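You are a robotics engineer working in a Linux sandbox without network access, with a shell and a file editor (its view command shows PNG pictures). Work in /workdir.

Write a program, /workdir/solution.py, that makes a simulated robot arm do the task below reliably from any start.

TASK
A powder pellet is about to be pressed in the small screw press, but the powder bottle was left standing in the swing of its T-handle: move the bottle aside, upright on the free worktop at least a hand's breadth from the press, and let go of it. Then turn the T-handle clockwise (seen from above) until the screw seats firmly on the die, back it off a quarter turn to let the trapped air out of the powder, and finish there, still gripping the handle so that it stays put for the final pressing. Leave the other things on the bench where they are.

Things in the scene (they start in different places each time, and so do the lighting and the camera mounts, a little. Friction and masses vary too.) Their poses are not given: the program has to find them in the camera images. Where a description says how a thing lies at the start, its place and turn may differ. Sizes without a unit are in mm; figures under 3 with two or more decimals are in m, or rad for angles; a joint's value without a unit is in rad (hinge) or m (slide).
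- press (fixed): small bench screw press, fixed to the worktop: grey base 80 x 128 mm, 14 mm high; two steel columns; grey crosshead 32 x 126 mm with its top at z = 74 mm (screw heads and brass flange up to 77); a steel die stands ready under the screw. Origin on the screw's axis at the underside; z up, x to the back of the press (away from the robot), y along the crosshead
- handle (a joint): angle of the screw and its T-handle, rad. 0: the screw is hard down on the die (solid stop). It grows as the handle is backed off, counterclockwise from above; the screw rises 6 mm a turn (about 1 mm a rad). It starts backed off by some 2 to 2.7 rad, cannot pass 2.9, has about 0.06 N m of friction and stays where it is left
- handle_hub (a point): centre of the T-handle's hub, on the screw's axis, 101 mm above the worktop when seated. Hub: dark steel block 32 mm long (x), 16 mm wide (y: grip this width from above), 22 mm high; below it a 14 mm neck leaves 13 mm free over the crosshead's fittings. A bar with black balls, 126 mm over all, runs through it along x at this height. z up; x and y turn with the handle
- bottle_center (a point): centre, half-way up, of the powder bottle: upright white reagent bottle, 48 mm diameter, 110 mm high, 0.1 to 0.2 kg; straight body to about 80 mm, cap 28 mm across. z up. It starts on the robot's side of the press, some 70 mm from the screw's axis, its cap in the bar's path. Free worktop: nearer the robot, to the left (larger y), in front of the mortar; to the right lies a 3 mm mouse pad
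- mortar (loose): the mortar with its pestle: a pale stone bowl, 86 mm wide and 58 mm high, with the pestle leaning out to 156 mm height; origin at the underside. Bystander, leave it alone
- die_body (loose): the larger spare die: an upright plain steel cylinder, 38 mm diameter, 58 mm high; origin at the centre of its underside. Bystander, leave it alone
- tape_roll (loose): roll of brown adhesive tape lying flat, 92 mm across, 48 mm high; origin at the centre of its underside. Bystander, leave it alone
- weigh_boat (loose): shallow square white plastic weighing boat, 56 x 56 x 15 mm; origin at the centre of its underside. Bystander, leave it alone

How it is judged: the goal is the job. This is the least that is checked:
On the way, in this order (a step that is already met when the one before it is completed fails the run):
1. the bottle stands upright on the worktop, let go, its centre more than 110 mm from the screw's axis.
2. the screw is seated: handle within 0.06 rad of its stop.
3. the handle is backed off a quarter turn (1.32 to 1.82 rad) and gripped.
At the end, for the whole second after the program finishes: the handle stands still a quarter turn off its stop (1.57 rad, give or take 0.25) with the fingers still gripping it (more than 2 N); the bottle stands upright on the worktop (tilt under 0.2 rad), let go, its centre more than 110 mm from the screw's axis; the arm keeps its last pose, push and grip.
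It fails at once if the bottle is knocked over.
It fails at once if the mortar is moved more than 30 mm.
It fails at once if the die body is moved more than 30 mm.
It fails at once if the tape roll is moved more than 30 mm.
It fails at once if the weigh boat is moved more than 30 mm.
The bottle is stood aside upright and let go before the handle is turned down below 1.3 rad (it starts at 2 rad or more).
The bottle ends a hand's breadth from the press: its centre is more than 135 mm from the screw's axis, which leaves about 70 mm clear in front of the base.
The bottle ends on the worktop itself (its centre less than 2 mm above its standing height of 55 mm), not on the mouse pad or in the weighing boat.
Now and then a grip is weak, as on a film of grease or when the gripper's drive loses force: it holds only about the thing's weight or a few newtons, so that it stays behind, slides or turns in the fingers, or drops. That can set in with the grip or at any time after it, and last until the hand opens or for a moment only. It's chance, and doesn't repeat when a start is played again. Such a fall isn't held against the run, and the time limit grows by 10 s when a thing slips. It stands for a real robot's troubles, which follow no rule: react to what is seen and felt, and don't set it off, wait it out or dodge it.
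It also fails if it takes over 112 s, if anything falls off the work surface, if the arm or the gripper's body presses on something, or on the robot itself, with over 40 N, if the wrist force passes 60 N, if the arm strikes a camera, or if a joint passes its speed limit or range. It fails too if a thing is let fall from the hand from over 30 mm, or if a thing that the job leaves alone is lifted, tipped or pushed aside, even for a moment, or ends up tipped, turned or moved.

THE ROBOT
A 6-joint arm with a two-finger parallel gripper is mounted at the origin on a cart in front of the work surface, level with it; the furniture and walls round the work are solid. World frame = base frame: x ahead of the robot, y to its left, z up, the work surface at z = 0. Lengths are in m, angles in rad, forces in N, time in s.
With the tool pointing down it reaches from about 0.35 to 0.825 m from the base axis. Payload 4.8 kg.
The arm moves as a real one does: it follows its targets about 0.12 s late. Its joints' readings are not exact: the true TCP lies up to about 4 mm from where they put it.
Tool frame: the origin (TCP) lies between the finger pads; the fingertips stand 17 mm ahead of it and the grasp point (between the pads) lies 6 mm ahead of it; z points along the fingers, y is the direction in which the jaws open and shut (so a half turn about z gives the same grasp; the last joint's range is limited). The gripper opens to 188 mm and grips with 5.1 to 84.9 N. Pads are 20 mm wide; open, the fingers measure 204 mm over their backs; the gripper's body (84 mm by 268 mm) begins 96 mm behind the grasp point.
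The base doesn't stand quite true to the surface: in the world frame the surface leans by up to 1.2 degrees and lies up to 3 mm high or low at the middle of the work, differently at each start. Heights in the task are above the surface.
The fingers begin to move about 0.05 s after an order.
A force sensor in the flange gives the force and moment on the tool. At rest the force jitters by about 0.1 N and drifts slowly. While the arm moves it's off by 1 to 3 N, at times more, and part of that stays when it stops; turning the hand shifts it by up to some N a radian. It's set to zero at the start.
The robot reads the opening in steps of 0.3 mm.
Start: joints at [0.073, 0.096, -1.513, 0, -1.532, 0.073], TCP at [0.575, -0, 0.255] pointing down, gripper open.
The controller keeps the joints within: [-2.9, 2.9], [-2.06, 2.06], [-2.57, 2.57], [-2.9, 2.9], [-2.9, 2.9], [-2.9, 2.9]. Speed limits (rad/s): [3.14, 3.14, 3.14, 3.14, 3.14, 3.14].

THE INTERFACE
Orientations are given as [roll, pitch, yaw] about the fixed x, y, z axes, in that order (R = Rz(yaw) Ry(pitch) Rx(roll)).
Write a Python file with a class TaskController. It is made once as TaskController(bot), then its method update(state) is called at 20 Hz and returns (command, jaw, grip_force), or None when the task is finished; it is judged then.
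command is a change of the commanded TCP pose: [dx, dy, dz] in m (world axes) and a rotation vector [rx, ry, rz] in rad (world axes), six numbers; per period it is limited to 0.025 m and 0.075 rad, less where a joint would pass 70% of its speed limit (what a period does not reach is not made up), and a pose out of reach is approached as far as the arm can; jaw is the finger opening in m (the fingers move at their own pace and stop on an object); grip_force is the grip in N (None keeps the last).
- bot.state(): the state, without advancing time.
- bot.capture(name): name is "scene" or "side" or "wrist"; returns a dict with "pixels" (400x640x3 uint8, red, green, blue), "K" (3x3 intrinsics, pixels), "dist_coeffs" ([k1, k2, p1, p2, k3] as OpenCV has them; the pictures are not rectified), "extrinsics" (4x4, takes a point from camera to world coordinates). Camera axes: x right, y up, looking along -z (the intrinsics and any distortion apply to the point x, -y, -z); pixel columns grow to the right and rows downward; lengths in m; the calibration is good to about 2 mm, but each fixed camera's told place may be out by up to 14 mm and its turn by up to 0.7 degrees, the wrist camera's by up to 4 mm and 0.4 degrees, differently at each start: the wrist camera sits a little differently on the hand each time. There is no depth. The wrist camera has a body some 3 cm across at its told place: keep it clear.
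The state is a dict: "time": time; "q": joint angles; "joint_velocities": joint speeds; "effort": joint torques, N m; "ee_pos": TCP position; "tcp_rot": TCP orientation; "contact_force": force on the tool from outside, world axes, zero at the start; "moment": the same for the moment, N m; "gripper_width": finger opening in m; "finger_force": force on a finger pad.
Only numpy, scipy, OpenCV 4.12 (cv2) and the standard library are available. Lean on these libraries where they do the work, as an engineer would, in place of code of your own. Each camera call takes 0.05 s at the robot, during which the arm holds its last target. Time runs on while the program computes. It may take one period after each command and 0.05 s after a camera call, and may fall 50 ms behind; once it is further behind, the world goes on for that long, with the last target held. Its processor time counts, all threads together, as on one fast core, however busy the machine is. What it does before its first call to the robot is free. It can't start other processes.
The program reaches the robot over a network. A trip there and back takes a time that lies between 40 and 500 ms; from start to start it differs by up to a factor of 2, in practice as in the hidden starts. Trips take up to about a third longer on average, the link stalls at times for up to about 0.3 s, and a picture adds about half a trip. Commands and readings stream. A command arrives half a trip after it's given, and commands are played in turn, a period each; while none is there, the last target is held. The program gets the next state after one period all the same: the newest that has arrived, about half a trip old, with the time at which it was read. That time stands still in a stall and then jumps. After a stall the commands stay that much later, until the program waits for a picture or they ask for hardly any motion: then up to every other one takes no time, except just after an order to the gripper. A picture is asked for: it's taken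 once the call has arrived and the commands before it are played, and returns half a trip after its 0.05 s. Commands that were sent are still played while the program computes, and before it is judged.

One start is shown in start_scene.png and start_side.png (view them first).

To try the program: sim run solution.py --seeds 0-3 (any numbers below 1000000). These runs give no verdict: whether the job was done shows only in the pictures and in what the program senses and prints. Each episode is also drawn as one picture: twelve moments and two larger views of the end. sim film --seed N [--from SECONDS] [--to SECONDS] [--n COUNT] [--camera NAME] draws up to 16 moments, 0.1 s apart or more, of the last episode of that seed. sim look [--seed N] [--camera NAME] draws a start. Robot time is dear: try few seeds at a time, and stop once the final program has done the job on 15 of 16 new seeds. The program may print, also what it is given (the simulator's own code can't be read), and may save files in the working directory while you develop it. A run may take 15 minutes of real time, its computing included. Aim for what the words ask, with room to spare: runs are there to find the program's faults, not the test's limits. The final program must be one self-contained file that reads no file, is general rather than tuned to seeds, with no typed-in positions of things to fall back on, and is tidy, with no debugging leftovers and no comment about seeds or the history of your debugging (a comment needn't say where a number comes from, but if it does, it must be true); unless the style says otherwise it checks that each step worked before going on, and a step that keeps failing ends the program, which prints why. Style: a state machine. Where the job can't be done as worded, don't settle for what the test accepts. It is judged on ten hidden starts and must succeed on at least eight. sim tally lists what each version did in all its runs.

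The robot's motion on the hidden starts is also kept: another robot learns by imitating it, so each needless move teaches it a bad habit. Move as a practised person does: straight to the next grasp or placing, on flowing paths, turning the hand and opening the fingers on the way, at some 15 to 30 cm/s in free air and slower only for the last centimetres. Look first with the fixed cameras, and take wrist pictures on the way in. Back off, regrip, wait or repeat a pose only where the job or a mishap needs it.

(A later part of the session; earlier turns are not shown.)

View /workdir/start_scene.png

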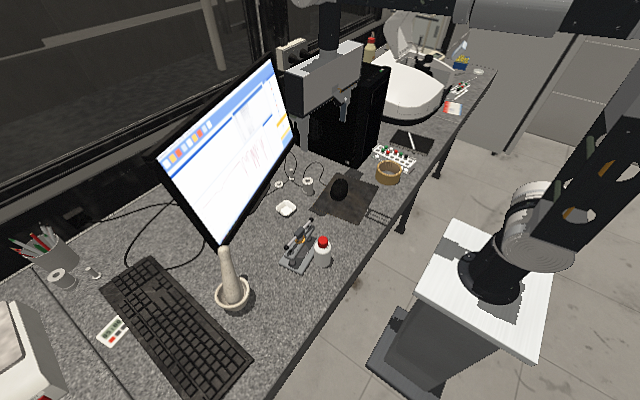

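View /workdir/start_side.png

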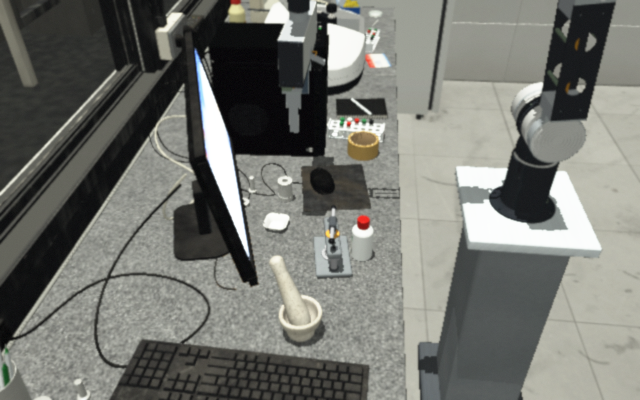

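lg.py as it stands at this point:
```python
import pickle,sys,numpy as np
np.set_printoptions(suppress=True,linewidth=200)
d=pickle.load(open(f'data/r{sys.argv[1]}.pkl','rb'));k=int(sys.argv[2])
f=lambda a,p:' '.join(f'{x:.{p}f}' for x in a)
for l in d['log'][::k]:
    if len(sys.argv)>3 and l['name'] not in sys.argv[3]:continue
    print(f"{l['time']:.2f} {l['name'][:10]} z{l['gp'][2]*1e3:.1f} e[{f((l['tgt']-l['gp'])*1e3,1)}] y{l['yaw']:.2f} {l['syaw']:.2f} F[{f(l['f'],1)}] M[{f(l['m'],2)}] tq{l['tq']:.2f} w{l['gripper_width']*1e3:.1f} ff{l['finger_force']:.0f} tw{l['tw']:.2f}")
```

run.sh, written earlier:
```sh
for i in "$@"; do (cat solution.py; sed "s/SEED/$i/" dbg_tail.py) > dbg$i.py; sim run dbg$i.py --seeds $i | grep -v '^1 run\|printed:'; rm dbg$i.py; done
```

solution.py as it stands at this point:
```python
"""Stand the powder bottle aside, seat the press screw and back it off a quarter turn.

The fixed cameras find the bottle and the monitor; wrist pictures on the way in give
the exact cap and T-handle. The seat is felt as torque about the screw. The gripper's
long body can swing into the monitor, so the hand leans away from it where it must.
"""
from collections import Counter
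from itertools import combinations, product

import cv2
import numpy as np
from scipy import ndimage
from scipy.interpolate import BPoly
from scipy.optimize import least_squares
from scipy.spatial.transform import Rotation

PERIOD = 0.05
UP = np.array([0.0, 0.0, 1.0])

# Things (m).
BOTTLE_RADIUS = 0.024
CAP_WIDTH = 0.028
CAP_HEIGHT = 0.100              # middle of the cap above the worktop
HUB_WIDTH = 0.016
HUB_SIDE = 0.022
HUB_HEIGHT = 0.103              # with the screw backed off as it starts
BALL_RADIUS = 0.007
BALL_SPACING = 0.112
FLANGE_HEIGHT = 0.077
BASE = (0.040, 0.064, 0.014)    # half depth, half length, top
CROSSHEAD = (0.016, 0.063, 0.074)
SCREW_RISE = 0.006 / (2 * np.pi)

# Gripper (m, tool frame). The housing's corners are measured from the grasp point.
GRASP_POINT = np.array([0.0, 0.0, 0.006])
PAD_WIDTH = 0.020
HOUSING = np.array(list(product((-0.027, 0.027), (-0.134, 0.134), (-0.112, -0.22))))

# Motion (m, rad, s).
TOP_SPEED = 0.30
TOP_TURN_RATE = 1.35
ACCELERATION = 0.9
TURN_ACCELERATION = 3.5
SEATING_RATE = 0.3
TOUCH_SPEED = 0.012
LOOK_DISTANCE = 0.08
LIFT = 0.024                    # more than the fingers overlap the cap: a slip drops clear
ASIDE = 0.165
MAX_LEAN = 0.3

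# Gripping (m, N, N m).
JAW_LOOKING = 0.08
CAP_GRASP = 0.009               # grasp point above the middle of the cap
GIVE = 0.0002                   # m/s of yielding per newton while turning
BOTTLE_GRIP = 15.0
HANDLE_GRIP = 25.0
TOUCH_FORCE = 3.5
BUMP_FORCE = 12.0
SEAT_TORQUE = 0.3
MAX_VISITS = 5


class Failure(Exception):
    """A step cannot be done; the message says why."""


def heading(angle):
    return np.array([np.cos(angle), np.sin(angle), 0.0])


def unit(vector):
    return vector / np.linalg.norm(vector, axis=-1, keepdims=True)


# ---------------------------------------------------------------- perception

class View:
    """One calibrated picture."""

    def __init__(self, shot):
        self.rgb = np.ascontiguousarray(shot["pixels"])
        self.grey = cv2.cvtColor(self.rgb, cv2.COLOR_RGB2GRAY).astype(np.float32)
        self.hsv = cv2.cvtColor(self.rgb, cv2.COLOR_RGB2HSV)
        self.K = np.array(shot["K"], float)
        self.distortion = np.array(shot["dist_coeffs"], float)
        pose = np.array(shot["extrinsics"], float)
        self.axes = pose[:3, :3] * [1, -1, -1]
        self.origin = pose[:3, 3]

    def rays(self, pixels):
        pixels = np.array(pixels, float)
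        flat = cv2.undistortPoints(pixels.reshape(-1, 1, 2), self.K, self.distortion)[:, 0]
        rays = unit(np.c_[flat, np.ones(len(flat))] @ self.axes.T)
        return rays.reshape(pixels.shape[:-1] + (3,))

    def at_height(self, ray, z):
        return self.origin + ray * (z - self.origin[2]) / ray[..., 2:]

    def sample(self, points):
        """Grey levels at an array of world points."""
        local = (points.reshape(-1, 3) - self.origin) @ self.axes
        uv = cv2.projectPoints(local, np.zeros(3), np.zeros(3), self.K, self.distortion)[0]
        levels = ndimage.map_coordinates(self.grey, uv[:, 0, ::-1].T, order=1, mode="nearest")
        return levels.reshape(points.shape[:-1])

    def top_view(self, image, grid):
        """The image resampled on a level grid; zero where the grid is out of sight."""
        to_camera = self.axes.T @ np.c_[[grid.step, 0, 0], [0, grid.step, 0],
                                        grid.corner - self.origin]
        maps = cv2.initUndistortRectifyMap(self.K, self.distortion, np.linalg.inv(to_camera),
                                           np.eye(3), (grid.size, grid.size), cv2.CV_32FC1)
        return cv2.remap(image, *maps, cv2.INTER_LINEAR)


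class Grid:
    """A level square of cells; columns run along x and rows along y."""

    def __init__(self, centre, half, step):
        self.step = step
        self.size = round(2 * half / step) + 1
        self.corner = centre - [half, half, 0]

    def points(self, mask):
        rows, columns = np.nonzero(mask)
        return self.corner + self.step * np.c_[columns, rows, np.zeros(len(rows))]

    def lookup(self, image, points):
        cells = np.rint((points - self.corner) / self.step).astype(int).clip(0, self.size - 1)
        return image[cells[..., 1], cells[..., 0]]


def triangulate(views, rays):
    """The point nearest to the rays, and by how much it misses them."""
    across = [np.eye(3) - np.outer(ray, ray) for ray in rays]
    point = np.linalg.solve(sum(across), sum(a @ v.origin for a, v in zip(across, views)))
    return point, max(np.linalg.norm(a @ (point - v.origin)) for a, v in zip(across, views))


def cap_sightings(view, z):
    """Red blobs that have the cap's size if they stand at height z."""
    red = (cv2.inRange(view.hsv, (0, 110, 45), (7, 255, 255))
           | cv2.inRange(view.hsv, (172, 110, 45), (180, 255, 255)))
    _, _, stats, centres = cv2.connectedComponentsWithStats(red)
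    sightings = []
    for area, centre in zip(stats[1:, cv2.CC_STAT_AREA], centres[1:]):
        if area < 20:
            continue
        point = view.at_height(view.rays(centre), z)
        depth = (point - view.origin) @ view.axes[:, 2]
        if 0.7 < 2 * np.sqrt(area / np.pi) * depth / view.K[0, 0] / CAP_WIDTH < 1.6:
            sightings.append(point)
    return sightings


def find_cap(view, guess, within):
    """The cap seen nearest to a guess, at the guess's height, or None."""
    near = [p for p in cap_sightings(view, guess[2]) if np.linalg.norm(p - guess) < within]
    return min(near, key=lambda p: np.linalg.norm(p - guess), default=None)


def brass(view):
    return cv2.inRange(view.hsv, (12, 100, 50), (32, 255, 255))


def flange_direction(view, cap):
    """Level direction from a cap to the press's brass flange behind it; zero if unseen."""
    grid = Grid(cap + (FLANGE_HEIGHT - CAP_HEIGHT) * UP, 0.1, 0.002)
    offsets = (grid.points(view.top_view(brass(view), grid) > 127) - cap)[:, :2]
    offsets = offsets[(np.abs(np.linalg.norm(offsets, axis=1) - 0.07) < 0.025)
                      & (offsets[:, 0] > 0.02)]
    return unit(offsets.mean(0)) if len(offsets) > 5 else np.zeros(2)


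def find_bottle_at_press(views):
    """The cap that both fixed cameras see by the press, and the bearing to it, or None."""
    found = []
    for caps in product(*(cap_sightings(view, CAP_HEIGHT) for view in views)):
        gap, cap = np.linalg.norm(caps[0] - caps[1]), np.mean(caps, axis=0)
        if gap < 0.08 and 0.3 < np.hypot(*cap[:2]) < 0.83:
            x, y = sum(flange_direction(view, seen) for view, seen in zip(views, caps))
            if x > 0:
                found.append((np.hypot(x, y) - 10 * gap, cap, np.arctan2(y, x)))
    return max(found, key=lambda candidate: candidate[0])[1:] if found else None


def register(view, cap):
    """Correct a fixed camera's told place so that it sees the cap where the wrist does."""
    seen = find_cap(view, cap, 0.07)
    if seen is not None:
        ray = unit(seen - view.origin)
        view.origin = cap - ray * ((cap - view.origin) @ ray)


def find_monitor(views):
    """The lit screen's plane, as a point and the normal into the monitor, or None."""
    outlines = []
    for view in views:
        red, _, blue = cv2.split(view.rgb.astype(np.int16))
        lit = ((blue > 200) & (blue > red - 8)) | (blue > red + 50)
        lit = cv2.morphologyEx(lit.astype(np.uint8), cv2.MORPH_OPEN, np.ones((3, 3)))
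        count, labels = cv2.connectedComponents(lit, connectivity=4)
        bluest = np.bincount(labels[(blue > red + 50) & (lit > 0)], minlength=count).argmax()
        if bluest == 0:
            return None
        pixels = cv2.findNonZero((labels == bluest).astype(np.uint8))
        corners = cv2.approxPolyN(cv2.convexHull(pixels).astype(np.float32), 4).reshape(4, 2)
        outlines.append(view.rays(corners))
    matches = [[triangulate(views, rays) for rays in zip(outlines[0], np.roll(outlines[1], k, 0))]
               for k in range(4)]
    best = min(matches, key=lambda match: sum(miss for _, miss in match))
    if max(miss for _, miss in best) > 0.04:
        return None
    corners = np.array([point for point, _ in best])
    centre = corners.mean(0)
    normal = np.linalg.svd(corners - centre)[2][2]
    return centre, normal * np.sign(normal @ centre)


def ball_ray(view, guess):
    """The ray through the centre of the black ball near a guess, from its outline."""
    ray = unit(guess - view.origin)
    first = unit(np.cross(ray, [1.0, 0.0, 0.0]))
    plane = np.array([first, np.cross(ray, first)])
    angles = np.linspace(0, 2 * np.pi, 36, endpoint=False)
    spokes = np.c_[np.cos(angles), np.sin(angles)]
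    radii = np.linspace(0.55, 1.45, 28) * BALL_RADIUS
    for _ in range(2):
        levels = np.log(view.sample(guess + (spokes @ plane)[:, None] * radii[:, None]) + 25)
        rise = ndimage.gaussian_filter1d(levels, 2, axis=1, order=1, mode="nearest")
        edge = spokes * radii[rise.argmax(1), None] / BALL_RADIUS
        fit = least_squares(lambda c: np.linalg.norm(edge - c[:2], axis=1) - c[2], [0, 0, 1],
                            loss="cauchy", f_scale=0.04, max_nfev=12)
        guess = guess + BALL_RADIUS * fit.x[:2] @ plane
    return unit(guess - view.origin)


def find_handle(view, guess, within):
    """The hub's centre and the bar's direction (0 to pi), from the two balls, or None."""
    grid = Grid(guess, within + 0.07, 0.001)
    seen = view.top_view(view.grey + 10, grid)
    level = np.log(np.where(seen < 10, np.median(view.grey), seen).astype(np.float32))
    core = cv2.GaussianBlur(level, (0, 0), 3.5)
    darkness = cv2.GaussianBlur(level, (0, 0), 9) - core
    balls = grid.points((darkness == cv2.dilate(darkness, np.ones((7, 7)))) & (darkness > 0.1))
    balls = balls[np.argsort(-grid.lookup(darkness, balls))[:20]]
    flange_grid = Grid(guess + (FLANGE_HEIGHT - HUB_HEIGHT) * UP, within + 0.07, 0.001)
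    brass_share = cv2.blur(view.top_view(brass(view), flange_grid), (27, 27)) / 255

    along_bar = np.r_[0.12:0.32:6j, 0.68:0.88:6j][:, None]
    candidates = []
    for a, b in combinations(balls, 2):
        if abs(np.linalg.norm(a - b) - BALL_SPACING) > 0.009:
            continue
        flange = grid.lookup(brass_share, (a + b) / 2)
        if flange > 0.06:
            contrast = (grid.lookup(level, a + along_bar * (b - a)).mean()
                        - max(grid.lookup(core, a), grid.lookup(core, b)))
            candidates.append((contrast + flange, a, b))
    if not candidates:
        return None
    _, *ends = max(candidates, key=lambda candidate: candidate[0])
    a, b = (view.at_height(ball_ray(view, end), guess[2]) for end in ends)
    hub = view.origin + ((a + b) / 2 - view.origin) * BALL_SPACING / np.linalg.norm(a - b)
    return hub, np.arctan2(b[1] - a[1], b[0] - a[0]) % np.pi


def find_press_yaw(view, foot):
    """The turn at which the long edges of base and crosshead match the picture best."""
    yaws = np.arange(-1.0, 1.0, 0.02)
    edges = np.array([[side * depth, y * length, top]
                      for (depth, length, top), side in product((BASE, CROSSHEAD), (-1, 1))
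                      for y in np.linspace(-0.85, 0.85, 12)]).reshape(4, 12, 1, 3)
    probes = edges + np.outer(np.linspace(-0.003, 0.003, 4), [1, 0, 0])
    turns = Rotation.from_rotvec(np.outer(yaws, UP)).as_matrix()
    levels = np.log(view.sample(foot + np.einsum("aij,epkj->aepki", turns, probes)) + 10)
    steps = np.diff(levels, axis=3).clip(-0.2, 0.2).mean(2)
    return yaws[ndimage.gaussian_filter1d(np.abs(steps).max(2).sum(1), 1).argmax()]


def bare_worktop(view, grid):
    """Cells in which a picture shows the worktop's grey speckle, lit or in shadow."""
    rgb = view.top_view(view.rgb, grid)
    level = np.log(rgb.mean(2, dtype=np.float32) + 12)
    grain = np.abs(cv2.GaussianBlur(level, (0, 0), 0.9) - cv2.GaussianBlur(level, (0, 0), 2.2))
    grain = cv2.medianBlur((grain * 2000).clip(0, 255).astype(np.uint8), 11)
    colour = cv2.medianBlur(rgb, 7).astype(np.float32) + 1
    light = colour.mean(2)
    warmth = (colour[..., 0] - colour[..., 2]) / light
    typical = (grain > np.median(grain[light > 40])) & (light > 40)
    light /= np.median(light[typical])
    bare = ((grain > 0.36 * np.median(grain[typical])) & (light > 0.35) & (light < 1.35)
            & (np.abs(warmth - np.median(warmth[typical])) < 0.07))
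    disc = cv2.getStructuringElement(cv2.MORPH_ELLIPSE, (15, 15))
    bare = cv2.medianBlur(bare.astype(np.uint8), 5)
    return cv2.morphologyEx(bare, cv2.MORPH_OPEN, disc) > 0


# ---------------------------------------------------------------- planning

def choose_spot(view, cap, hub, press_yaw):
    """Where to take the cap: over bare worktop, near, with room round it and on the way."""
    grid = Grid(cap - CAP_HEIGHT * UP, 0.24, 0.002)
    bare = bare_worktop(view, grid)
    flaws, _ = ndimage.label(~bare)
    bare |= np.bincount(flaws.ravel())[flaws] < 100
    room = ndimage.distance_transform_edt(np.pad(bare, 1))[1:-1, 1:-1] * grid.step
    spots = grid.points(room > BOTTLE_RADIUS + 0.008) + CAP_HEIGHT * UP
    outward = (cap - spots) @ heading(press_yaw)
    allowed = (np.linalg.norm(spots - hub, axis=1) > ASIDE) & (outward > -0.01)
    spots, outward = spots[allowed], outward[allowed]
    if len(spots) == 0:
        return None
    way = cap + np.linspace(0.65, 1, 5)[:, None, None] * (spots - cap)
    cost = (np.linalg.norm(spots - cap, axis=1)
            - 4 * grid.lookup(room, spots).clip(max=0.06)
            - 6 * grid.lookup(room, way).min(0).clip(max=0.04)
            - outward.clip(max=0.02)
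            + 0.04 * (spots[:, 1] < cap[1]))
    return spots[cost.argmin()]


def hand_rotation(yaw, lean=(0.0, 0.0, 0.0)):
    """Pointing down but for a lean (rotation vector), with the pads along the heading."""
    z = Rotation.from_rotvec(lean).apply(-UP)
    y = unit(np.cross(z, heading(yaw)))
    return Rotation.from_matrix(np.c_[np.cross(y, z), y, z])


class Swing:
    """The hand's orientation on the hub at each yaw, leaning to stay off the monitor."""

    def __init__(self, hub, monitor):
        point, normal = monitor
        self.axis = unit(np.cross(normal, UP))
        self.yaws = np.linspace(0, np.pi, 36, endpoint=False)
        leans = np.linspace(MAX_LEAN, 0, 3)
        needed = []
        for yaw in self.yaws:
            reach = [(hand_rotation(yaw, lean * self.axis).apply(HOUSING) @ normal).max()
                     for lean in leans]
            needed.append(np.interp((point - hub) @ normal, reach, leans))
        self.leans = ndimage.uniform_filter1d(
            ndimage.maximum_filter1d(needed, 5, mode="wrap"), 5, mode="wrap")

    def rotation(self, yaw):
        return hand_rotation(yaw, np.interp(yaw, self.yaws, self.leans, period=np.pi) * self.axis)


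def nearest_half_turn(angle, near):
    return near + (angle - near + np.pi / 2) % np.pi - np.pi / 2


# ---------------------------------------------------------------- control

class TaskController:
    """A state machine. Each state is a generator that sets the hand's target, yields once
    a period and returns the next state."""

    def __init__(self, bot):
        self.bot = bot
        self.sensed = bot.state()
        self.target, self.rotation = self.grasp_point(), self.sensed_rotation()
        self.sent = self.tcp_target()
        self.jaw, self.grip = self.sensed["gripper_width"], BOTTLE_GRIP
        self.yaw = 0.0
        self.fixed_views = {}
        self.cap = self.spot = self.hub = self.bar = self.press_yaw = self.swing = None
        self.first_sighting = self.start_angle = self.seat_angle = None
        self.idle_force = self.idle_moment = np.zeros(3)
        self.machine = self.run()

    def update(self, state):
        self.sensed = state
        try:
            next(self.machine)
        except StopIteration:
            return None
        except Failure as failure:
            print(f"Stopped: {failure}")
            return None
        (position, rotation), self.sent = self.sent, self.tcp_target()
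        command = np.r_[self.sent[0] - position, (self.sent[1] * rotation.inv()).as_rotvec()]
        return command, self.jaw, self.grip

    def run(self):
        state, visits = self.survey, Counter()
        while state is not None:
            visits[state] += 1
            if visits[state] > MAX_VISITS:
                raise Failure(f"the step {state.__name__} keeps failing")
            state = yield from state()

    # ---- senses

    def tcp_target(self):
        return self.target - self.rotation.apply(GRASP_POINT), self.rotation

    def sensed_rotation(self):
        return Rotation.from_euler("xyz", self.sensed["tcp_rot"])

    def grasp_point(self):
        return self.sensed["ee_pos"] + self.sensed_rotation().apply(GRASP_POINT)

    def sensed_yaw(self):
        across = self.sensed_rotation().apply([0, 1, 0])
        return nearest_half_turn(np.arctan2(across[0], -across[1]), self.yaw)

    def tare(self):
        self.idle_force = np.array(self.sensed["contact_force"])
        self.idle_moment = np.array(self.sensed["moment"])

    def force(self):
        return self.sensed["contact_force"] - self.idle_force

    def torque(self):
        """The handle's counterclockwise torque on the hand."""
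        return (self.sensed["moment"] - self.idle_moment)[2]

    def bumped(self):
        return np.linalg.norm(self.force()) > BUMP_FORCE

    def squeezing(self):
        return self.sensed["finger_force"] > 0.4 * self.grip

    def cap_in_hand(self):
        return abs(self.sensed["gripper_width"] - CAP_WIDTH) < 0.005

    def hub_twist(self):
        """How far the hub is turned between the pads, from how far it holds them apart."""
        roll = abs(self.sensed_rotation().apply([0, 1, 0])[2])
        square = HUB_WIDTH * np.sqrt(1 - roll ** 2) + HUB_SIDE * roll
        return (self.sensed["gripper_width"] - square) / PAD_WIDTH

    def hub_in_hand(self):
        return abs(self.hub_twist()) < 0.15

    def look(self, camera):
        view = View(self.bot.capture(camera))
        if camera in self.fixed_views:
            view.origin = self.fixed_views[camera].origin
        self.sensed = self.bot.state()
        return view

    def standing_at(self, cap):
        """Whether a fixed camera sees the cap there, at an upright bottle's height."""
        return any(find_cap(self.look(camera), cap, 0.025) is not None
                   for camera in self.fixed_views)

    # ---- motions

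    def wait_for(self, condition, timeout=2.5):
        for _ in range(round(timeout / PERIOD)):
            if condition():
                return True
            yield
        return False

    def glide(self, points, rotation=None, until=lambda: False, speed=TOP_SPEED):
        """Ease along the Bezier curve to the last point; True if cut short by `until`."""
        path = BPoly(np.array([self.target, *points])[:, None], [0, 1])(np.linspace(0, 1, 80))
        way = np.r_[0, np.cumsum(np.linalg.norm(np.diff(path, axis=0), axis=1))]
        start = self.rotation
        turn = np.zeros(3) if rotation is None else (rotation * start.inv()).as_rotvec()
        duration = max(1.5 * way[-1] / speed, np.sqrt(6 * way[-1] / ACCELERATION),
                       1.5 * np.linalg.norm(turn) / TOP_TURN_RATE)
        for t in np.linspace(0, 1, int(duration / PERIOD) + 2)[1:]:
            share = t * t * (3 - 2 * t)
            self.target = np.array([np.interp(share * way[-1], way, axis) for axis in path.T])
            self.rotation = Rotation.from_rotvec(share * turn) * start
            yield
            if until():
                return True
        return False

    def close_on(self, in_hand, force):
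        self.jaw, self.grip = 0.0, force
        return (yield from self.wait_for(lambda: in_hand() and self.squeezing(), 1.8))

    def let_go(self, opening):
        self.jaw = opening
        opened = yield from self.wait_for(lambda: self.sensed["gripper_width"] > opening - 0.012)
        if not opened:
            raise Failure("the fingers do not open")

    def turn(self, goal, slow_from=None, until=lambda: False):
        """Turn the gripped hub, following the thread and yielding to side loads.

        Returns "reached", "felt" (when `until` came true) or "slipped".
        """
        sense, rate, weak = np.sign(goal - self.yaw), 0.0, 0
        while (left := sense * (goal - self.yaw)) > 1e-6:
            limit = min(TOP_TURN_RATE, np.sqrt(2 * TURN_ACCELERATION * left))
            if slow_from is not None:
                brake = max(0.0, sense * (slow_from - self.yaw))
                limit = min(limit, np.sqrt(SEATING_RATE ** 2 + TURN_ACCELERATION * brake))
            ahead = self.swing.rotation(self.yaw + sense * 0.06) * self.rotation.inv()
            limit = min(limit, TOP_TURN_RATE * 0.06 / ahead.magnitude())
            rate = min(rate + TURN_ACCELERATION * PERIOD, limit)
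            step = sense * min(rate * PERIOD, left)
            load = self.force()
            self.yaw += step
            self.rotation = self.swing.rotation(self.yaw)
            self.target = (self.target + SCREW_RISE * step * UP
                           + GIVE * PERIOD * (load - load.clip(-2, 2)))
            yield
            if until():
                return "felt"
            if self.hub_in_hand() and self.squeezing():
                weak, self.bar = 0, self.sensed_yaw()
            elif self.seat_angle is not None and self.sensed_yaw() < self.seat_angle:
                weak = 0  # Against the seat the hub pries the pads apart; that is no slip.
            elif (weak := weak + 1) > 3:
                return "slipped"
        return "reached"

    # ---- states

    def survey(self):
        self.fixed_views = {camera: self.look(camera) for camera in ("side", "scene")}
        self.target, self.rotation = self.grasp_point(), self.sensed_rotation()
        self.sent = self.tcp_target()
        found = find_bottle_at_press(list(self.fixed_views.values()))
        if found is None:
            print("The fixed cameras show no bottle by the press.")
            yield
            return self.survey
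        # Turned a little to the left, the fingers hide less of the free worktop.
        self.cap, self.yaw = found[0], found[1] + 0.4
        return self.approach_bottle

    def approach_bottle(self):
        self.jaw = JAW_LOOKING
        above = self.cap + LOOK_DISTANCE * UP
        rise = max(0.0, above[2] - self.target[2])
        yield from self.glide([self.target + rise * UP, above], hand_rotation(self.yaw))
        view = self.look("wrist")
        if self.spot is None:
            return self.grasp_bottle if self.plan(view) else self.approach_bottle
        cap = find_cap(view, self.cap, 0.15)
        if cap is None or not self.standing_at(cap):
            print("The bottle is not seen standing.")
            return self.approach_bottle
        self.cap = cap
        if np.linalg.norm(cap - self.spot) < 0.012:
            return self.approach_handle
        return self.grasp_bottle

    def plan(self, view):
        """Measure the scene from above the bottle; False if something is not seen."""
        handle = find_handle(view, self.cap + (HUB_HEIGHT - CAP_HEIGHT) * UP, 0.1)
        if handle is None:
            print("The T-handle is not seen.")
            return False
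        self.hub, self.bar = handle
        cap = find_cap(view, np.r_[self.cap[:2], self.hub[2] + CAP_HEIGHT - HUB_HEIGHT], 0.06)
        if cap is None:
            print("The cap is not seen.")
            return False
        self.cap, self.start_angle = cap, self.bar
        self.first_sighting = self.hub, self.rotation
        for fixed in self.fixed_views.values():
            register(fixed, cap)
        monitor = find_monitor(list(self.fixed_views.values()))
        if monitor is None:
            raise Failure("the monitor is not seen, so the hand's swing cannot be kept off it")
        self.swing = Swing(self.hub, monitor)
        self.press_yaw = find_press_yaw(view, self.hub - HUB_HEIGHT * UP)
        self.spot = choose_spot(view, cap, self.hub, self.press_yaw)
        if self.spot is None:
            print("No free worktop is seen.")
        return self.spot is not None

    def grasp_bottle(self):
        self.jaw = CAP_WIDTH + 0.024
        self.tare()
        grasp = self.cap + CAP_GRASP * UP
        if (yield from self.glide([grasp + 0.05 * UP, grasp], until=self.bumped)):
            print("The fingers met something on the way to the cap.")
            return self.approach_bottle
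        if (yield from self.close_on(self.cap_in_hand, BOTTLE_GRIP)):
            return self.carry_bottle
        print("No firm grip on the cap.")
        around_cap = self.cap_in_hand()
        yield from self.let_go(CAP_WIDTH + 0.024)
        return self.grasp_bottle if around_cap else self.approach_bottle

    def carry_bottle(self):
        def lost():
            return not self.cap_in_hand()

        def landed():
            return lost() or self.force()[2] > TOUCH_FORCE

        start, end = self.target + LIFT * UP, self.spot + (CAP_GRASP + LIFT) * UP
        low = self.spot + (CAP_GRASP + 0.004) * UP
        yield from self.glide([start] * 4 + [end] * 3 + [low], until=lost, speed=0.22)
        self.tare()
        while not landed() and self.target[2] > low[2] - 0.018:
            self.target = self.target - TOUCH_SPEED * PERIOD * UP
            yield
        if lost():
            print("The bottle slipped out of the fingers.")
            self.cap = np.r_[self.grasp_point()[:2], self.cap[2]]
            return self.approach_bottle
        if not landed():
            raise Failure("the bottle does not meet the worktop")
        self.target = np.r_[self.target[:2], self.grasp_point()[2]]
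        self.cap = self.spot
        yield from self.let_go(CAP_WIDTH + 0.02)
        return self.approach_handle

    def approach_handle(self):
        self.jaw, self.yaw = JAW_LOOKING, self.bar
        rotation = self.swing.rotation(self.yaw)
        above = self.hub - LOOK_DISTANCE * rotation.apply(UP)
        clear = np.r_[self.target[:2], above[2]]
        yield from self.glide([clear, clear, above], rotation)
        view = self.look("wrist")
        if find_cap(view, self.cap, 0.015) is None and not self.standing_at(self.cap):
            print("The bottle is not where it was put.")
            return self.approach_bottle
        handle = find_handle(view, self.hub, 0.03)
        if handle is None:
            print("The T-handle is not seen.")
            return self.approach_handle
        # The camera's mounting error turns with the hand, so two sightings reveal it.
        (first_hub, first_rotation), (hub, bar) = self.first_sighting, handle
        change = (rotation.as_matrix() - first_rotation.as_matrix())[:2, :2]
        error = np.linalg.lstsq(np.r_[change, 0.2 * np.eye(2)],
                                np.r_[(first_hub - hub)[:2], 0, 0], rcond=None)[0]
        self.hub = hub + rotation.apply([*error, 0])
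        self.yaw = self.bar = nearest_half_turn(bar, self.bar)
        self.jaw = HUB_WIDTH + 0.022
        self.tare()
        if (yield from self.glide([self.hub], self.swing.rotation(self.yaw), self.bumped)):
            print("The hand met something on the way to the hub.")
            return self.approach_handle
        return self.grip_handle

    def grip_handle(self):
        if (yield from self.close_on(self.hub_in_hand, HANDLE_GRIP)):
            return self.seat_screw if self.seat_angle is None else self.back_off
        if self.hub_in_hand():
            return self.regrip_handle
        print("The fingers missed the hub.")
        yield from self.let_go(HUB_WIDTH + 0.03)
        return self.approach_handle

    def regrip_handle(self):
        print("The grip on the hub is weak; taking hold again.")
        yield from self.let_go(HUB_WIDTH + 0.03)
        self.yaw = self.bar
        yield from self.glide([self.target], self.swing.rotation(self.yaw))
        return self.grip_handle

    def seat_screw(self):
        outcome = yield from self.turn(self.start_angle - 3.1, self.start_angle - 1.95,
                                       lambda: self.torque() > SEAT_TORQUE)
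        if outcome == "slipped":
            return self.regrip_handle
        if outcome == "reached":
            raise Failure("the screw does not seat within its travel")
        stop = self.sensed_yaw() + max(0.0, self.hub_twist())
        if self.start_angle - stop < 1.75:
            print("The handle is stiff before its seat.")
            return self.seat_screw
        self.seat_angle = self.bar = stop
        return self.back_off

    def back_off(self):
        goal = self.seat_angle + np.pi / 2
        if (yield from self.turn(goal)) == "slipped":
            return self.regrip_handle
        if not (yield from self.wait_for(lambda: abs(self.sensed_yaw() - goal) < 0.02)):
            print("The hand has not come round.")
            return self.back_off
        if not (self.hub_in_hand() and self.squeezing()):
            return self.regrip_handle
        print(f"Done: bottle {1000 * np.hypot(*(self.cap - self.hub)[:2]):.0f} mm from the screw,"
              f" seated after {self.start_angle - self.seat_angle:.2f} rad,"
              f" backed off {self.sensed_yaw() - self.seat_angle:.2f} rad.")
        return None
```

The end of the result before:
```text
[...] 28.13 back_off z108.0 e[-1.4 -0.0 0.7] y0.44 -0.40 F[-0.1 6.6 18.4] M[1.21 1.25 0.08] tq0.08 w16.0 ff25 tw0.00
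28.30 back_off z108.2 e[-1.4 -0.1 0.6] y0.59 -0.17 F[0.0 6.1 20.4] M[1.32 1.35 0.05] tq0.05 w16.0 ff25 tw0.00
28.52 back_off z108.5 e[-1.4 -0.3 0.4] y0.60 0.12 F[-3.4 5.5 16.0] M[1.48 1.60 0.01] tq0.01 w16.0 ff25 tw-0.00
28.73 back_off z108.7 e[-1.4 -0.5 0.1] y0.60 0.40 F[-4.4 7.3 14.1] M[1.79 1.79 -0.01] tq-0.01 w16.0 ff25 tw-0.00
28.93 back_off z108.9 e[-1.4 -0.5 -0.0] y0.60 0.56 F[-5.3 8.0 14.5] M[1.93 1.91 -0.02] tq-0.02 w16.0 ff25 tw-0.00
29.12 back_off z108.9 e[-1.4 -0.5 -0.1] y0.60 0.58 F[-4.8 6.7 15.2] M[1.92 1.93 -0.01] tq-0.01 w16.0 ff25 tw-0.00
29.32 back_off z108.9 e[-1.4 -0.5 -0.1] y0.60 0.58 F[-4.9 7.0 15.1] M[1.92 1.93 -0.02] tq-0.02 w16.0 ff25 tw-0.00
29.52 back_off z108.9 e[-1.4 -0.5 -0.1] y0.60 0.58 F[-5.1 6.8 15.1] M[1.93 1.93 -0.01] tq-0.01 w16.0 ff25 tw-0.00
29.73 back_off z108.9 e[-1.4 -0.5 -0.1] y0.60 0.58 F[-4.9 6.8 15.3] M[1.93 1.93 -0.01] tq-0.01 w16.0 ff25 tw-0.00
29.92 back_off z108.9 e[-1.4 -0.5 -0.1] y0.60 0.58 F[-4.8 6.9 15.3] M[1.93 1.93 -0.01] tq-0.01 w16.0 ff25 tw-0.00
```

```bash
cd /workdir; for c in side wrist; do sim film --seed 6 --from 9.6 --to 16 --n 2 --camera $c > /tmp/o; cp $(grep -o '/workdir.*png' /tmp/o) pics/f_$c.png; done; python3 -c "
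import cv2,numpy as np
a=cv2.imread('pics/f_side.png');b=cv2.imread('pics/f_wrist.png');print(a.shape);h,w=a.shape[:2];w//=2
c=lambda im,k,x,y,s:cv2.resize(im[int(y*h):int(y*h+s*h),k*w+int(x*w):k*w+int(x*w+s*h)],(700,700),interpolation=cv2.INTER_CUBIC)
cv2.imwrite('pics/z.png',np.vstack([np.hstack([c(a,k,.42,.45,.3) for k in(0,1)]),np.hstack([c(b,k,.38,.3,.55) for k in(0,1)])]))
from solution import *
import pickle
d=pickle.load(open('data/r6.pkl','rb'));vs=[View(c) for n,c in d['shots'] if n=='wrist']
hs=[find_handle(v,d['hub'],.05)[0] for v in vs];print(hs,triangulate(vs,[unit(h-v.origin) for h,v in zip(hs,vs)]))
"
```

View /workdir/pics/z.png

```text
(450, 1200, 3)
[array([0.50542018, 0.22896881, 0.10956098]), array([0.50544899, 0.22903887, 0.10971691]), array([0.5071694 , 0.23033899, 0.1096466 ])] (array([0.50601295, 0.23046161, 0.11426324]), np.float64(0.0013887151084077535))
```

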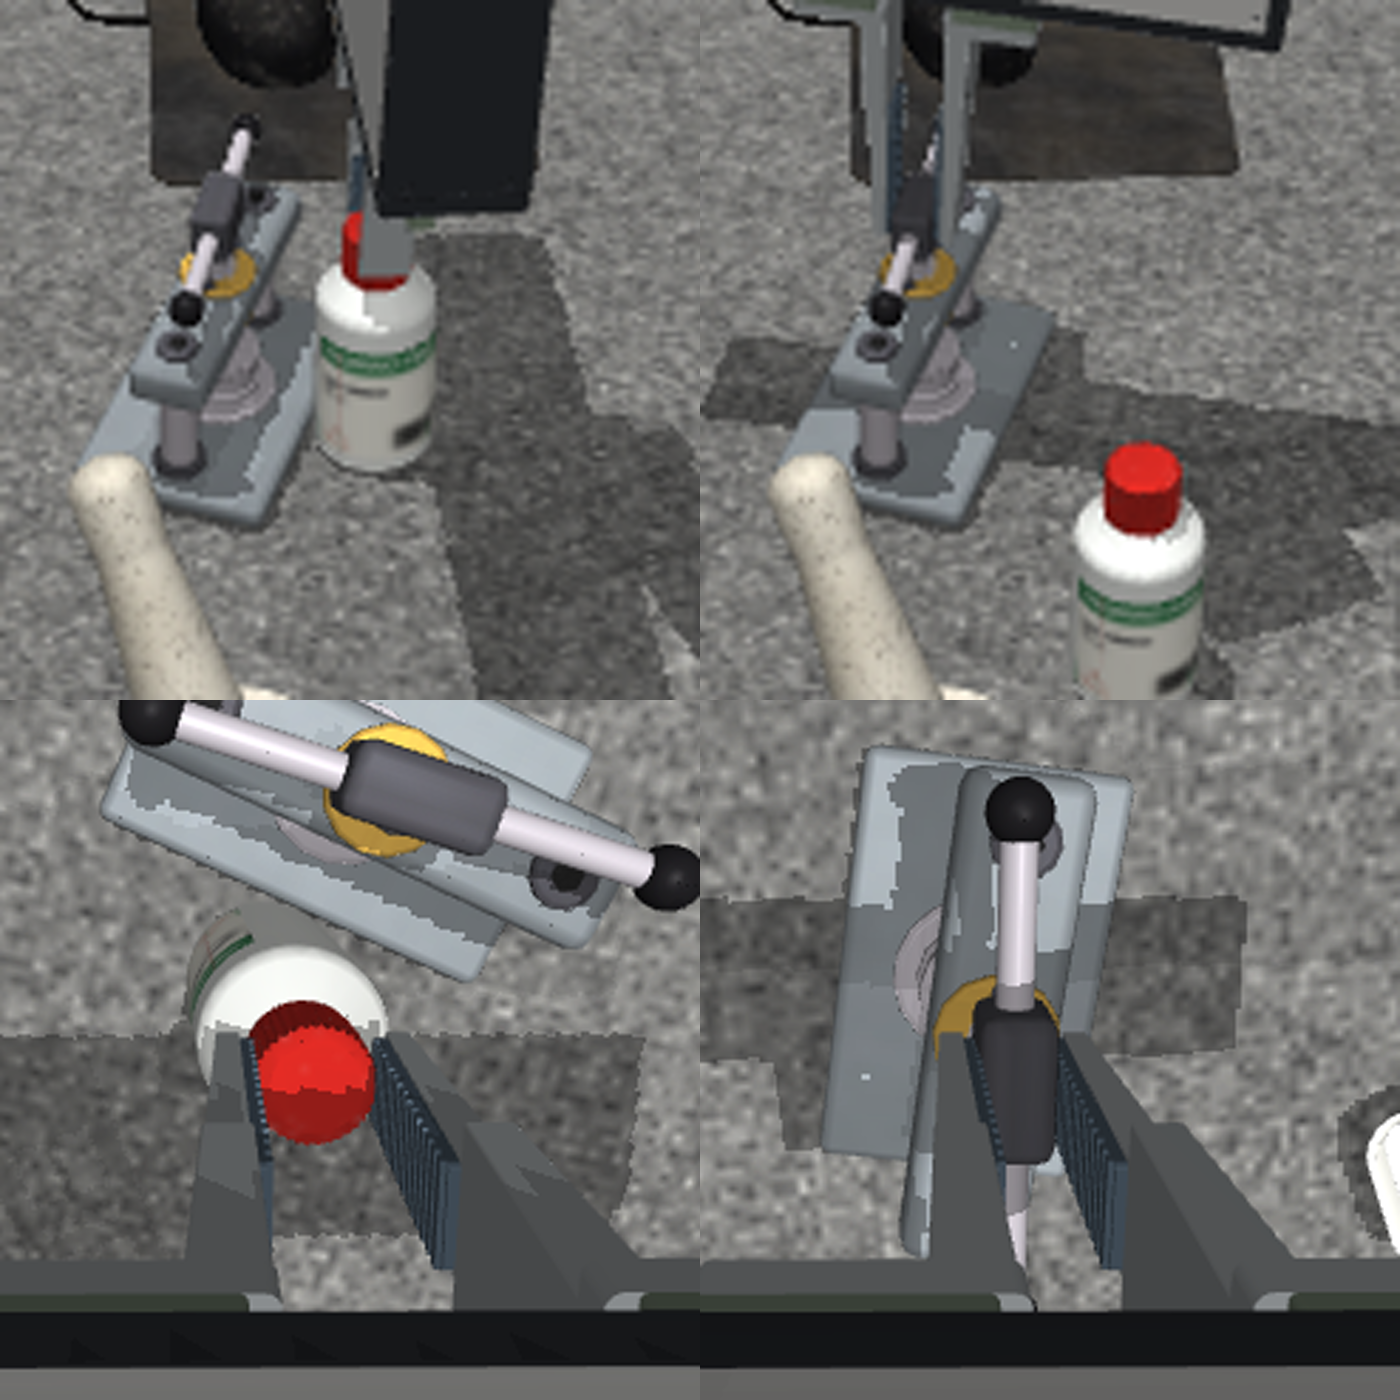

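```bash
cd /workdir; cat > ed.py <<'E'
def edit(pairs):
    s=open('solution.py').read()
    for a,b in pairs:
        assert s.count(a)==1,(s.count(a),a); s=s.replace(a,b)
    open('solution.py','w').write(s)
E
python3 - <<'E'
from ed import edit
edit([
("SCREW_RISE = 0.006 / (2 * np.pi)\n","SCREW_RISE = 0.006 / (2 * np.pi)\nSEATED_BAR = -np.pi / 4         # rad from the press's x axis; tells where to slow down\n"),
("PAD_WIDTH = 0.020\n","SENSOR = np.array([0.0, 0.0, -0.21])\nPRY_LEVER = 0.016               # opening gained per radian that the hub twists in the pads\n"),
("/ PAD_WIDTH","/ PRY_LEVER"),
("TOUCH_SPEED = 0.012","TOUCH_SPEED = 0.009"),
("(CAP_GRASP + 0.004)","(CAP_GRASP + 0.002)"),
("low[2] - 0.018","low[2] - 0.022"),
("self.grasp_point()[2]]\n","self.grasp_point()[2] + 0.002]\n"),
("abs(self.sensed[\"gripper_width\"] - CAP_WIDTH) < 0.005","abs(self.sensed[\"gripper_width\"] - CAP_WIDTH) < 0.006"),
("load.clip(-2, 2)","load.clip(-5, 5)"),
("        return (self.sensed[\"moment\"] - self.idle_moment)[2]\n","""        lever = self.sensed_rotation().apply(SENSOR)
        return (self.sensed["moment"] - self.idle_moment + np.cross(lever, self.force()))[2]

    def against_stop(self):
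        \"\"\"Torque alone drifts as the hand turns; a real stop also pries the pads apart.\"\"\"
        return self.torque() > SEAT_TORQUE and self.hub_twist() > 0.03 and self.squeezing()
"""),
("""        outcome = yield from self.turn(self.start_angle - 3.1, self.start_angle - 1.95,
                                       lambda: self.torque() > SEAT_TORQUE)
""","""        expected = self.press_yaw + SEATED_BAR
        outcome = yield from self.turn(self.start_angle - 3.2, expected + 0.05, self.against_stop)
"""),
("SEATING_RATE = 0.3","SEATING_RATE = 0.22"),
])
E
bash run.sh 37 && python3 lg.py 37 3 | tail -n +20
```

```text
seed 37: ran (17.44 s, 0.05 s of it while the program computed)
  peaks (forces smoothed over 0.04 s; joint_speed as a share of its limit): {'wrist_N': 17.85, 'joint_speed': 0.5}
    Done: bottle 165 mm from the screw, seated after 2.21 rad, backed off 1.55 rad.
    hub [0.6111 0.1591 0.0989] end-hub [0.0002 0.     0.0008] spot [0.506 0.286 0.097] py -0.12 seat-py -0.867 lean 0.21
seed 37 drawn, picture: /workdir/pics/film_16_37.png
4.63 carry_bott z109.8 e[-9.2 26.6 19.9] y0.33 0.33 F[-0.8 0.5 5.8] M[-0.03 0.20 0.01] tq0.01 w26.0 ff15 tw0.62
4.79 carry_bott z109.8 e[-18.0 57.1 19.9] y0.33 0.33 F[-1.2 0.2 6.9] M[-0.04 0.26 0.01] tq0.01 w26.0 ff15 tw0.62
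4.94 carry_bott z110.1 e[-26.2 87.8 19.0] y0.33 0.33 F[0.8 0.2 -2.8] M[0.02 -0.06 0.01] tq0.01 w26.0 ff15 tw0.62
5.09 carry_bott z124.4 e[-28.8 106.7 1.6] y0.33 0.33 F[0.6 -1.6 -0.5] M[-0.17 0.01 -0.00] tq-0.01 w26.0 ff15 tw0.62
5.23 carry_bott z130.3 e[-25.5 88.2 -18.6] y0.33 0.33 F[-0.1 0.3 -1.6] M[-0.03 -0.07 0.01] tq0.01 w26.0 ff15 tw0.62
5.39 carry_bott z133.9 e[-16.7 55.7 -26.3] y0.33 0.33 F[0.0 0.0 0.0] M[0.00 0.00 0.00] tq0.00 w26.0 ff15 tw0.62
5.53 carry_bott z133.4 e[-8.9 29.2 -27.2] y0.33 0.33 F[-0.3 1.1 -1.2] M[0.03 0.06 0.01] tq0.01 w26.0 ff15 tw0.62
5.67 carry_bott z128.9 e[-1.2 5.4 -24.1] y0.33 0.33 F[-0.6 1.2 0.3] M[0.05 0.01 0.00] tq0.00 w26.0 ff15 tw0.62
5.82 carry_bott z118.7 e[-1.8 -3.5 -15.3] y0.33 0.33 F[0.4 1.3 -1.1] M[-0.04 -0.08 -0.00] tq-0.00 w26.0 ff15 tw0.62
5.98 carry_bott z112.1 e[-2.1 0.3 -9.9] y0.33 0.33 F[-1.1 1.6 -1.3] M[-0.03 0.10 0.01] tq0.01 w26.0 ff15 tw0.62
6.14 carry_bott z109.7 e[-2.1 0.3 -9.0] y0.33 0.33 F[-0.7 1.8 -1.0] M[-0.00 0.03 0.01] tq0.01 w26.0 ff15 tw0.62
6.27 carry_bott z108.2 e[-1.9 0.5 -8.8] y0.33 0.33 F[-0.6 0.9 -1.1] M[-0.01 0.02 0.00] tq-0.00 w26.0 ff15 tw0.62
6.44 carry_bott z107.8 e[-2.2 0.1 2.0] y0.33 0.33 F[-0.8 0.3 6.3] M[-0.28 0.21 -0.01] tq-0.01 w26.0 ff15 tw0.62
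6.58 carry_bott z107.7 e[-2.6 -0.2 2.0] y0.33 0.33 F[-2.4 -0.5 11.3] M[-0.42 0.39 -0.01] tq-0.01 w26.0 ff15 tw0.62
6.72 carry_bott z107.7 e[-3.0 -0.4 2.0] y0.33 0.33 F[-2.9 -1.1 15.9] M[-0.48 0.55 -0.02] tq-0.02 w26.0 ff15 tw0.62
6.88 carry_bott z106.7 e[-3.7 -1.0 3.1] y0.33 0.33 F[-0.2 1.7 1.9] M[0.06 -0.02 -0.02] tq-0.02 w27.6 ff0 tw0.72
7.02 approach_h z106.9 e[-0.3 1.0 7.0] y1.23 0.33 F[-0.5 1.4 -1.2] M[0.06 0.03 -0.00] tq-0.00 w46.2 ff0 tw1.88
7.17 approach_h z108.6 e[0.3 1.0 24.7] y1.23 0.33 F[-0.2 1.9 0.2] M[0.02 0.01 0.00] tq-0.00 w47.8 ff0 tw1.98
7.34 approach_h z111.0 e[4.5 -7.1 51.5] y1.23 0.33 F[-0.8 0.9 0.7] M[0.02 0.02 -0.01] tq-0.01 w48.1 ff0 tw2.00
7.49 approach_h z112.3 e[23.8 -35.6 63.5] y1.23 0.33 F[-0.1 1.0 -0.1] M[0.01 0.01 -0.00] tq-0.00 w52.0 ff0 tw2.24
7.62 approach_h z118.5 e[46.9 -68.3 59.8] y1.23 0.36 F[-0.0 1.0 -1.3] M[0.01 0.03 -0.00] tq-0.00 w76.1 ff0 tw3.75
7.78 approach_h z140.2 e[66.9 -97.5 38.6] y1.23 0.45 F[-0.1 0.7 -0.8] M[0.05 0.08 -0.01] tq-0.02 w79.9 ff0 tw3.98
7.93 approach_h z167.0 e[77.6 -116.3 11.9] y1.23 0.60 F[-3.3 6.0 1.4] M[0.55 0.38 0.03] tq-0.05 w79.9 ff0 tw3.96
8.08 approach_h z180.4 e[65.9 -100.5 -1.6] y1.23 0.76 F[1.2 -0.2 0.8] M[0.01 0.15 -0.03] tq-0.02 w79.9 ff0 tw3.93
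8.88 approach_h z184.6 e[0.1 -2.1 -9.6] y1.23 1.23 F[0.3 -0.3 0.0] M[-0.01 -0.00 -0.00] tq0.01 w79.9 ff0 tw3.82
9.03 approach_h z183.3 e[2.3 -0.2 -25.1] y1.23 1.23 F[0.5 0.3 -0.1] M[0.00 -0.00 0.00] tq0.00 w79.9 ff0 tw3.82
9.18 approach_h z182.7 e[5.8 1.8 -47.7] y1.23 1.23 F[-0.0 0.1 0.4] M[-0.00 -0.02 0.00] tq0.00 w79.9 ff0 tw3.82
9.32 approach_h z182.3 e[8.9 3.3 -69.4] y1.23 1.23 F[-0.3 0.0 0.6] M[-0.00 0.01 0.01] tq0.00 w74.8 ff0 tw3.50
9.48 approach_h z175.8 e[8.5 3.4 -75.9] y1.23 1.23 F[-0.2 0.4 1.0] M[-0.01 0.00 -0.00] tq-0.02 w42.1 ff0 tw1.45
9.63 grip_handl z157.2 e[6.6 2.8 -58.3] y1.23 1.23 F[-0.3 -0.6 0.1] M[-0.01 -0.01 -0.01] tq0.01 w38.2 ff0 tw1.21
9.78 grip_handl z134.8 e[3.7 1.9 -35.8] y1.23 1.23 F[-0.9 -0.2 0.6] M[-0.01 -0.02 -0.00] tq-0.01 w37.9 ff0 tw1.19
9.93 grip_handl z114.0 e[0.8 1.0 -15.1] y1.23 1.23 F[1.7 -0.2 -0.8] M[-0.01 -0.01 0.00] tq0.03 w37.9 ff0 tw1.19
10.08 grip_handl z103.2 e[-0.8 0.3 -4.2] y1.23 1.23 F[0.4 -0.0 0.2] M[-0.01 -0.01 -0.02] tq-0.01 w34.0 ff0 tw0.95
10.23 seat_screw z102.3 e[-0.9 -0.1 -3.4] y1.20 1.22 F[-1.6 0.3 2.6] M[0.08 0.91 0.07] tq0.04 w17.7 ff25 tw-0.07
10.37 seat_screw z102.3 e[-0.9 -0.1 -3.5] y1.10 1.23 F[-1.6 -0.3 2.9] M[0.09 0.85 0.02] tq0.01 w17.7 ff25 tw-0.07
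10.52 seat_screw z102.3 e[-0.9 -0.1 -3.7] y0.92 1.23 F[-2.2 -0.6 3.4] M[0.11 0.83 -0.03] tq-0.04 w17.7 ff25 tw-0.07
10.68 seat_screw z102.3 e[-1.0 -0.1 -3.8] y0.73 1.23 F[-4.3 -1.0 7.6] M[0.02 1.18 -0.01] tq-0.03 w17.7 ff25 tw-0.07
10.82 seat_screw z102.1 e[-1.1 -0.2 -3.6] y0.53 1.20 F[-7.1 -2.2 14.6] M[-0.28 1.16 0.07] tq0.06 w17.7 ff25 tw-0.06
10.98 seat_screw z101.8 e[-1.2 -0.1 -3.1] y0.32 1.07 F[-5.7 -1.2 12.9] M[-0.18 0.91 0.10] tq0.08 w17.0 ff25 tw-0.05
11.12 seat_screw z101.5 e[-1.3 -0.3 -2.7] y0.12 0.92 F[-5.7 -0.7 15.0] M[-0.04 0.98 0.11] tq0.09 w16.4 ff25 tw-0.03
11.28 seat_screw z101.2 e[-1.5 -0.3 -2.4] y-0.08 0.71 F[-5.8 0.7 14.8] M[-0.09 0.80 0.14] tq0.12 w16.0 ff25 tw-0.01
11.43 seat_screw z101.0 e[-1.6 -0.1 -2.1] y-0.28 0.50 F[-6.1 0.1 13.3] M[-0.38 0.36 0.15] tq0.14 w16.0 ff25 tw-0.00
11.58 seat_screw z100.8 e[-1.6 0.0 -1.9] y-0.46 0.30 F[-5.7 2.1 11.6] M[-0.52 0.19 0.16] tq0.16 w16.0 ff25 tw-0.00
11.72 seat_screw z100.6 e[-1.6 0.1 -1.7] y-0.63 0.11 F[-4.5 3.5 9.8] M[-0.64 0.08 0.16] tq0.16 w16.0 ff25 tw-0.00
11.88 seat_screw z100.3 e[-1.6 0.2 -1.2] y-0.75 -0.10 F[-4.4 3.2 14.2] M[-0.74 0.86 0.17] tq0.16 w16.0 ff25 tw0.00
12.03 seat_screw z99.8 e[-1.5 0.3 -0.6] y-0.83 -0.29 F[-3.1 3.1 11.4] M[-0.75 0.88 0.15] tq0.09 w16.7 ff26 tw-0.00
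12.18 seat_screw z99.2 e[-1.5 0.5 0.1] y-0.87 -0.48 F[-1.6 3.7 6.9] M[-0.78 0.56 0.10] tq-0.02 w17.7 ff27 tw-0.02
12.33 seat_screw z99.3 e[-1.4 0.6 0.0] y-0.91 -0.63 F[-2.2 2.4 7.4] M[-0.81 0.62 0.11] tq0.00 w18.3 ff28 tw-0.04
12.46 seat_screw z99.3 e[-1.3 0.6 0.0] y-0.94 -0.73 F[-1.0 3.8 7.4] M[-0.83 0.64 0.09] tq-0.07 w18.6 ff28 tw-0.04
12.63 seat_screw z99.3 e[-1.3 0.7 0.1] y-0.97 -0.82 F[-1.8 4.2 7.5] M[-0.86 0.65 0.08] tq-0.10 w18.9 ff28 tw-0.04
12.78 seat_screw z99.4 e[-1.3 0.7 0.1] y-1.01 -0.86 F[-1.4 4.4 7.8] M[-0.87 0.65 0.07] tq-0.12 w18.9 ff28 tw-0.05
12.93 seat_screw z99.4 e[-1.4 0.8 0.1] y-1.04 -0.89 F[-2.2 4.8 7.3] M[-0.80 0.56 0.51] tq0.29 w18.9 ff27 tw-0.05
13.07 seat_screw z99.5 e[-1.5 1.0 0.0] y-1.07 -0.92 F[-2.1 4.3 6.9] M[-0.73 0.47 0.72] tq0.52 w19.3 ff27 tw-0.03
13.23 seat_screw z99.5 e[-1.7 1.2 0.0] y-1.11 -0.95 F[-1.6 4.7 6.0] M[-0.73 0.42 0.79] tq0.58 w19.6 ff28 tw-0.02
13.38 seat_screw z99.5 e[-1.8 1.4 -0.0] y-1.14 -0.99 F[0.6 3.5 5.2] M[-0.98 0.22 0.83] tq0.70 w19.9 ff29 tw0.00
13.52 back_off z99.7 e[-1.8 1.6 -0.2] y-1.15 -1.02 F[4.1 4.9 -1.1] M[-1.02 -0.29 0.89] tq0.74 w20.5 ff29 tw0.04
13.65 back_off z99.8 e[-1.5 1.4 -0.2] y-1.07 -1.06 F[5.1 4.4 -5.7] M[-1.03 -0.44 0.89] tq0.77 w21.2 ff30 tw0.07
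13.83 back_off z99.9 e[-1.2 1.0 -0.3] y-0.92 -1.10 F[6.3 3.5 -9.5] M[-1.22 -0.36 1.00] tq0.93 w21.8 ff32 tw0.11
13.98 back_off z99.9 e[-0.8 0.7 -0.3] y-0.71 -1.14 F[6.6 3.8 -10.7] M[-1.23 -0.42 0.97] tq0.90 w22.8 ff33 tw0.17
14.13 back_off z100.0 e[-0.7 0.6 -0.3] y-0.52 -1.13 F[7.3 3.4 -12.1] M[-1.14 -0.45 0.81] tq0.76 w22.5 ff31 tw0.15
14.28 back_off z100.1 e[-0.5 0.3 -0.5] y-0.33 -1.05 F[7.9 1.3 -11.8] M[-0.95 -0.33 -0.00] tq0.04 w21.2 ff22 tw0.07
14.42 back_off z100.4 e[0.1 -0.3 -0.7] y-0.14 -0.91 F[6.8 1.4 -9.1] M[-0.76 -0.46 -0.13] tq-0.11 w19.3 ff23 tw-0.04
14.58 back_off z101.0 e[0.1 -0.1 -1.3] y0.06 -0.70 F[6.9 1.0 -12.7] M[-0.93 -0.74 -0.27] tq-0.23 w18.3 ff24 tw-0.06
14.71 back_off z101.6 e[-0.2 0.0 -2.0] y0.26 -0.53 F[5.6 1.2 -11.5] M[-0.88 -0.71 -0.19] tq-0.18 w17.7 ff24 tw-0.05
14.88 back_off z102.5 e[-0.5 0.0 -2.8] y0.45 -0.31 F[1.4 0.7 -6.4] M[-0.80 -0.62 -0.08] tq-0.08 w16.7 ff24 tw-0.01
15.03 back_off z103.0 e[-0.5 -0.0 -3.2] y0.57 -0.13 F[2.2 0.0 -5.3] M[-0.91 -0.63 -0.03] tq-0.02 w16.0 ff25 tw-0.01
15.17 back_off z103.2 e[-0.5 -0.1 -3.4] y0.58 0.06 F[0.8 -1.3 -4.3] M[-1.05 -0.68 -0.05] tq-0.04 w16.0 ff25 tw-0.00
15.32 back_off z103.4 e[-0.5 -0.2 -3.6] y0.58 0.27 F[1.3 -4.2 -5.3] M[-1.18 -0.69 -0.04] tq-0.03 w16.0 ff25 tw-0.01
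15.47 back_off z103.5 e[-0.5 -0.2 -3.7] y0.58 0.45 F[1.6 -5.4 -3.9] M[-1.36 -0.73 -0.04] tq-0.03 w16.0 ff25 tw-0.01
15.60 back_off z103.6 e[-0.5 -0.2 -3.8] y0.58 0.54 F[2.0 -5.4 -3.2] M[-1.28 -0.68 -0.04] tq-0.02 w16.0 ff25 tw-0.01
```

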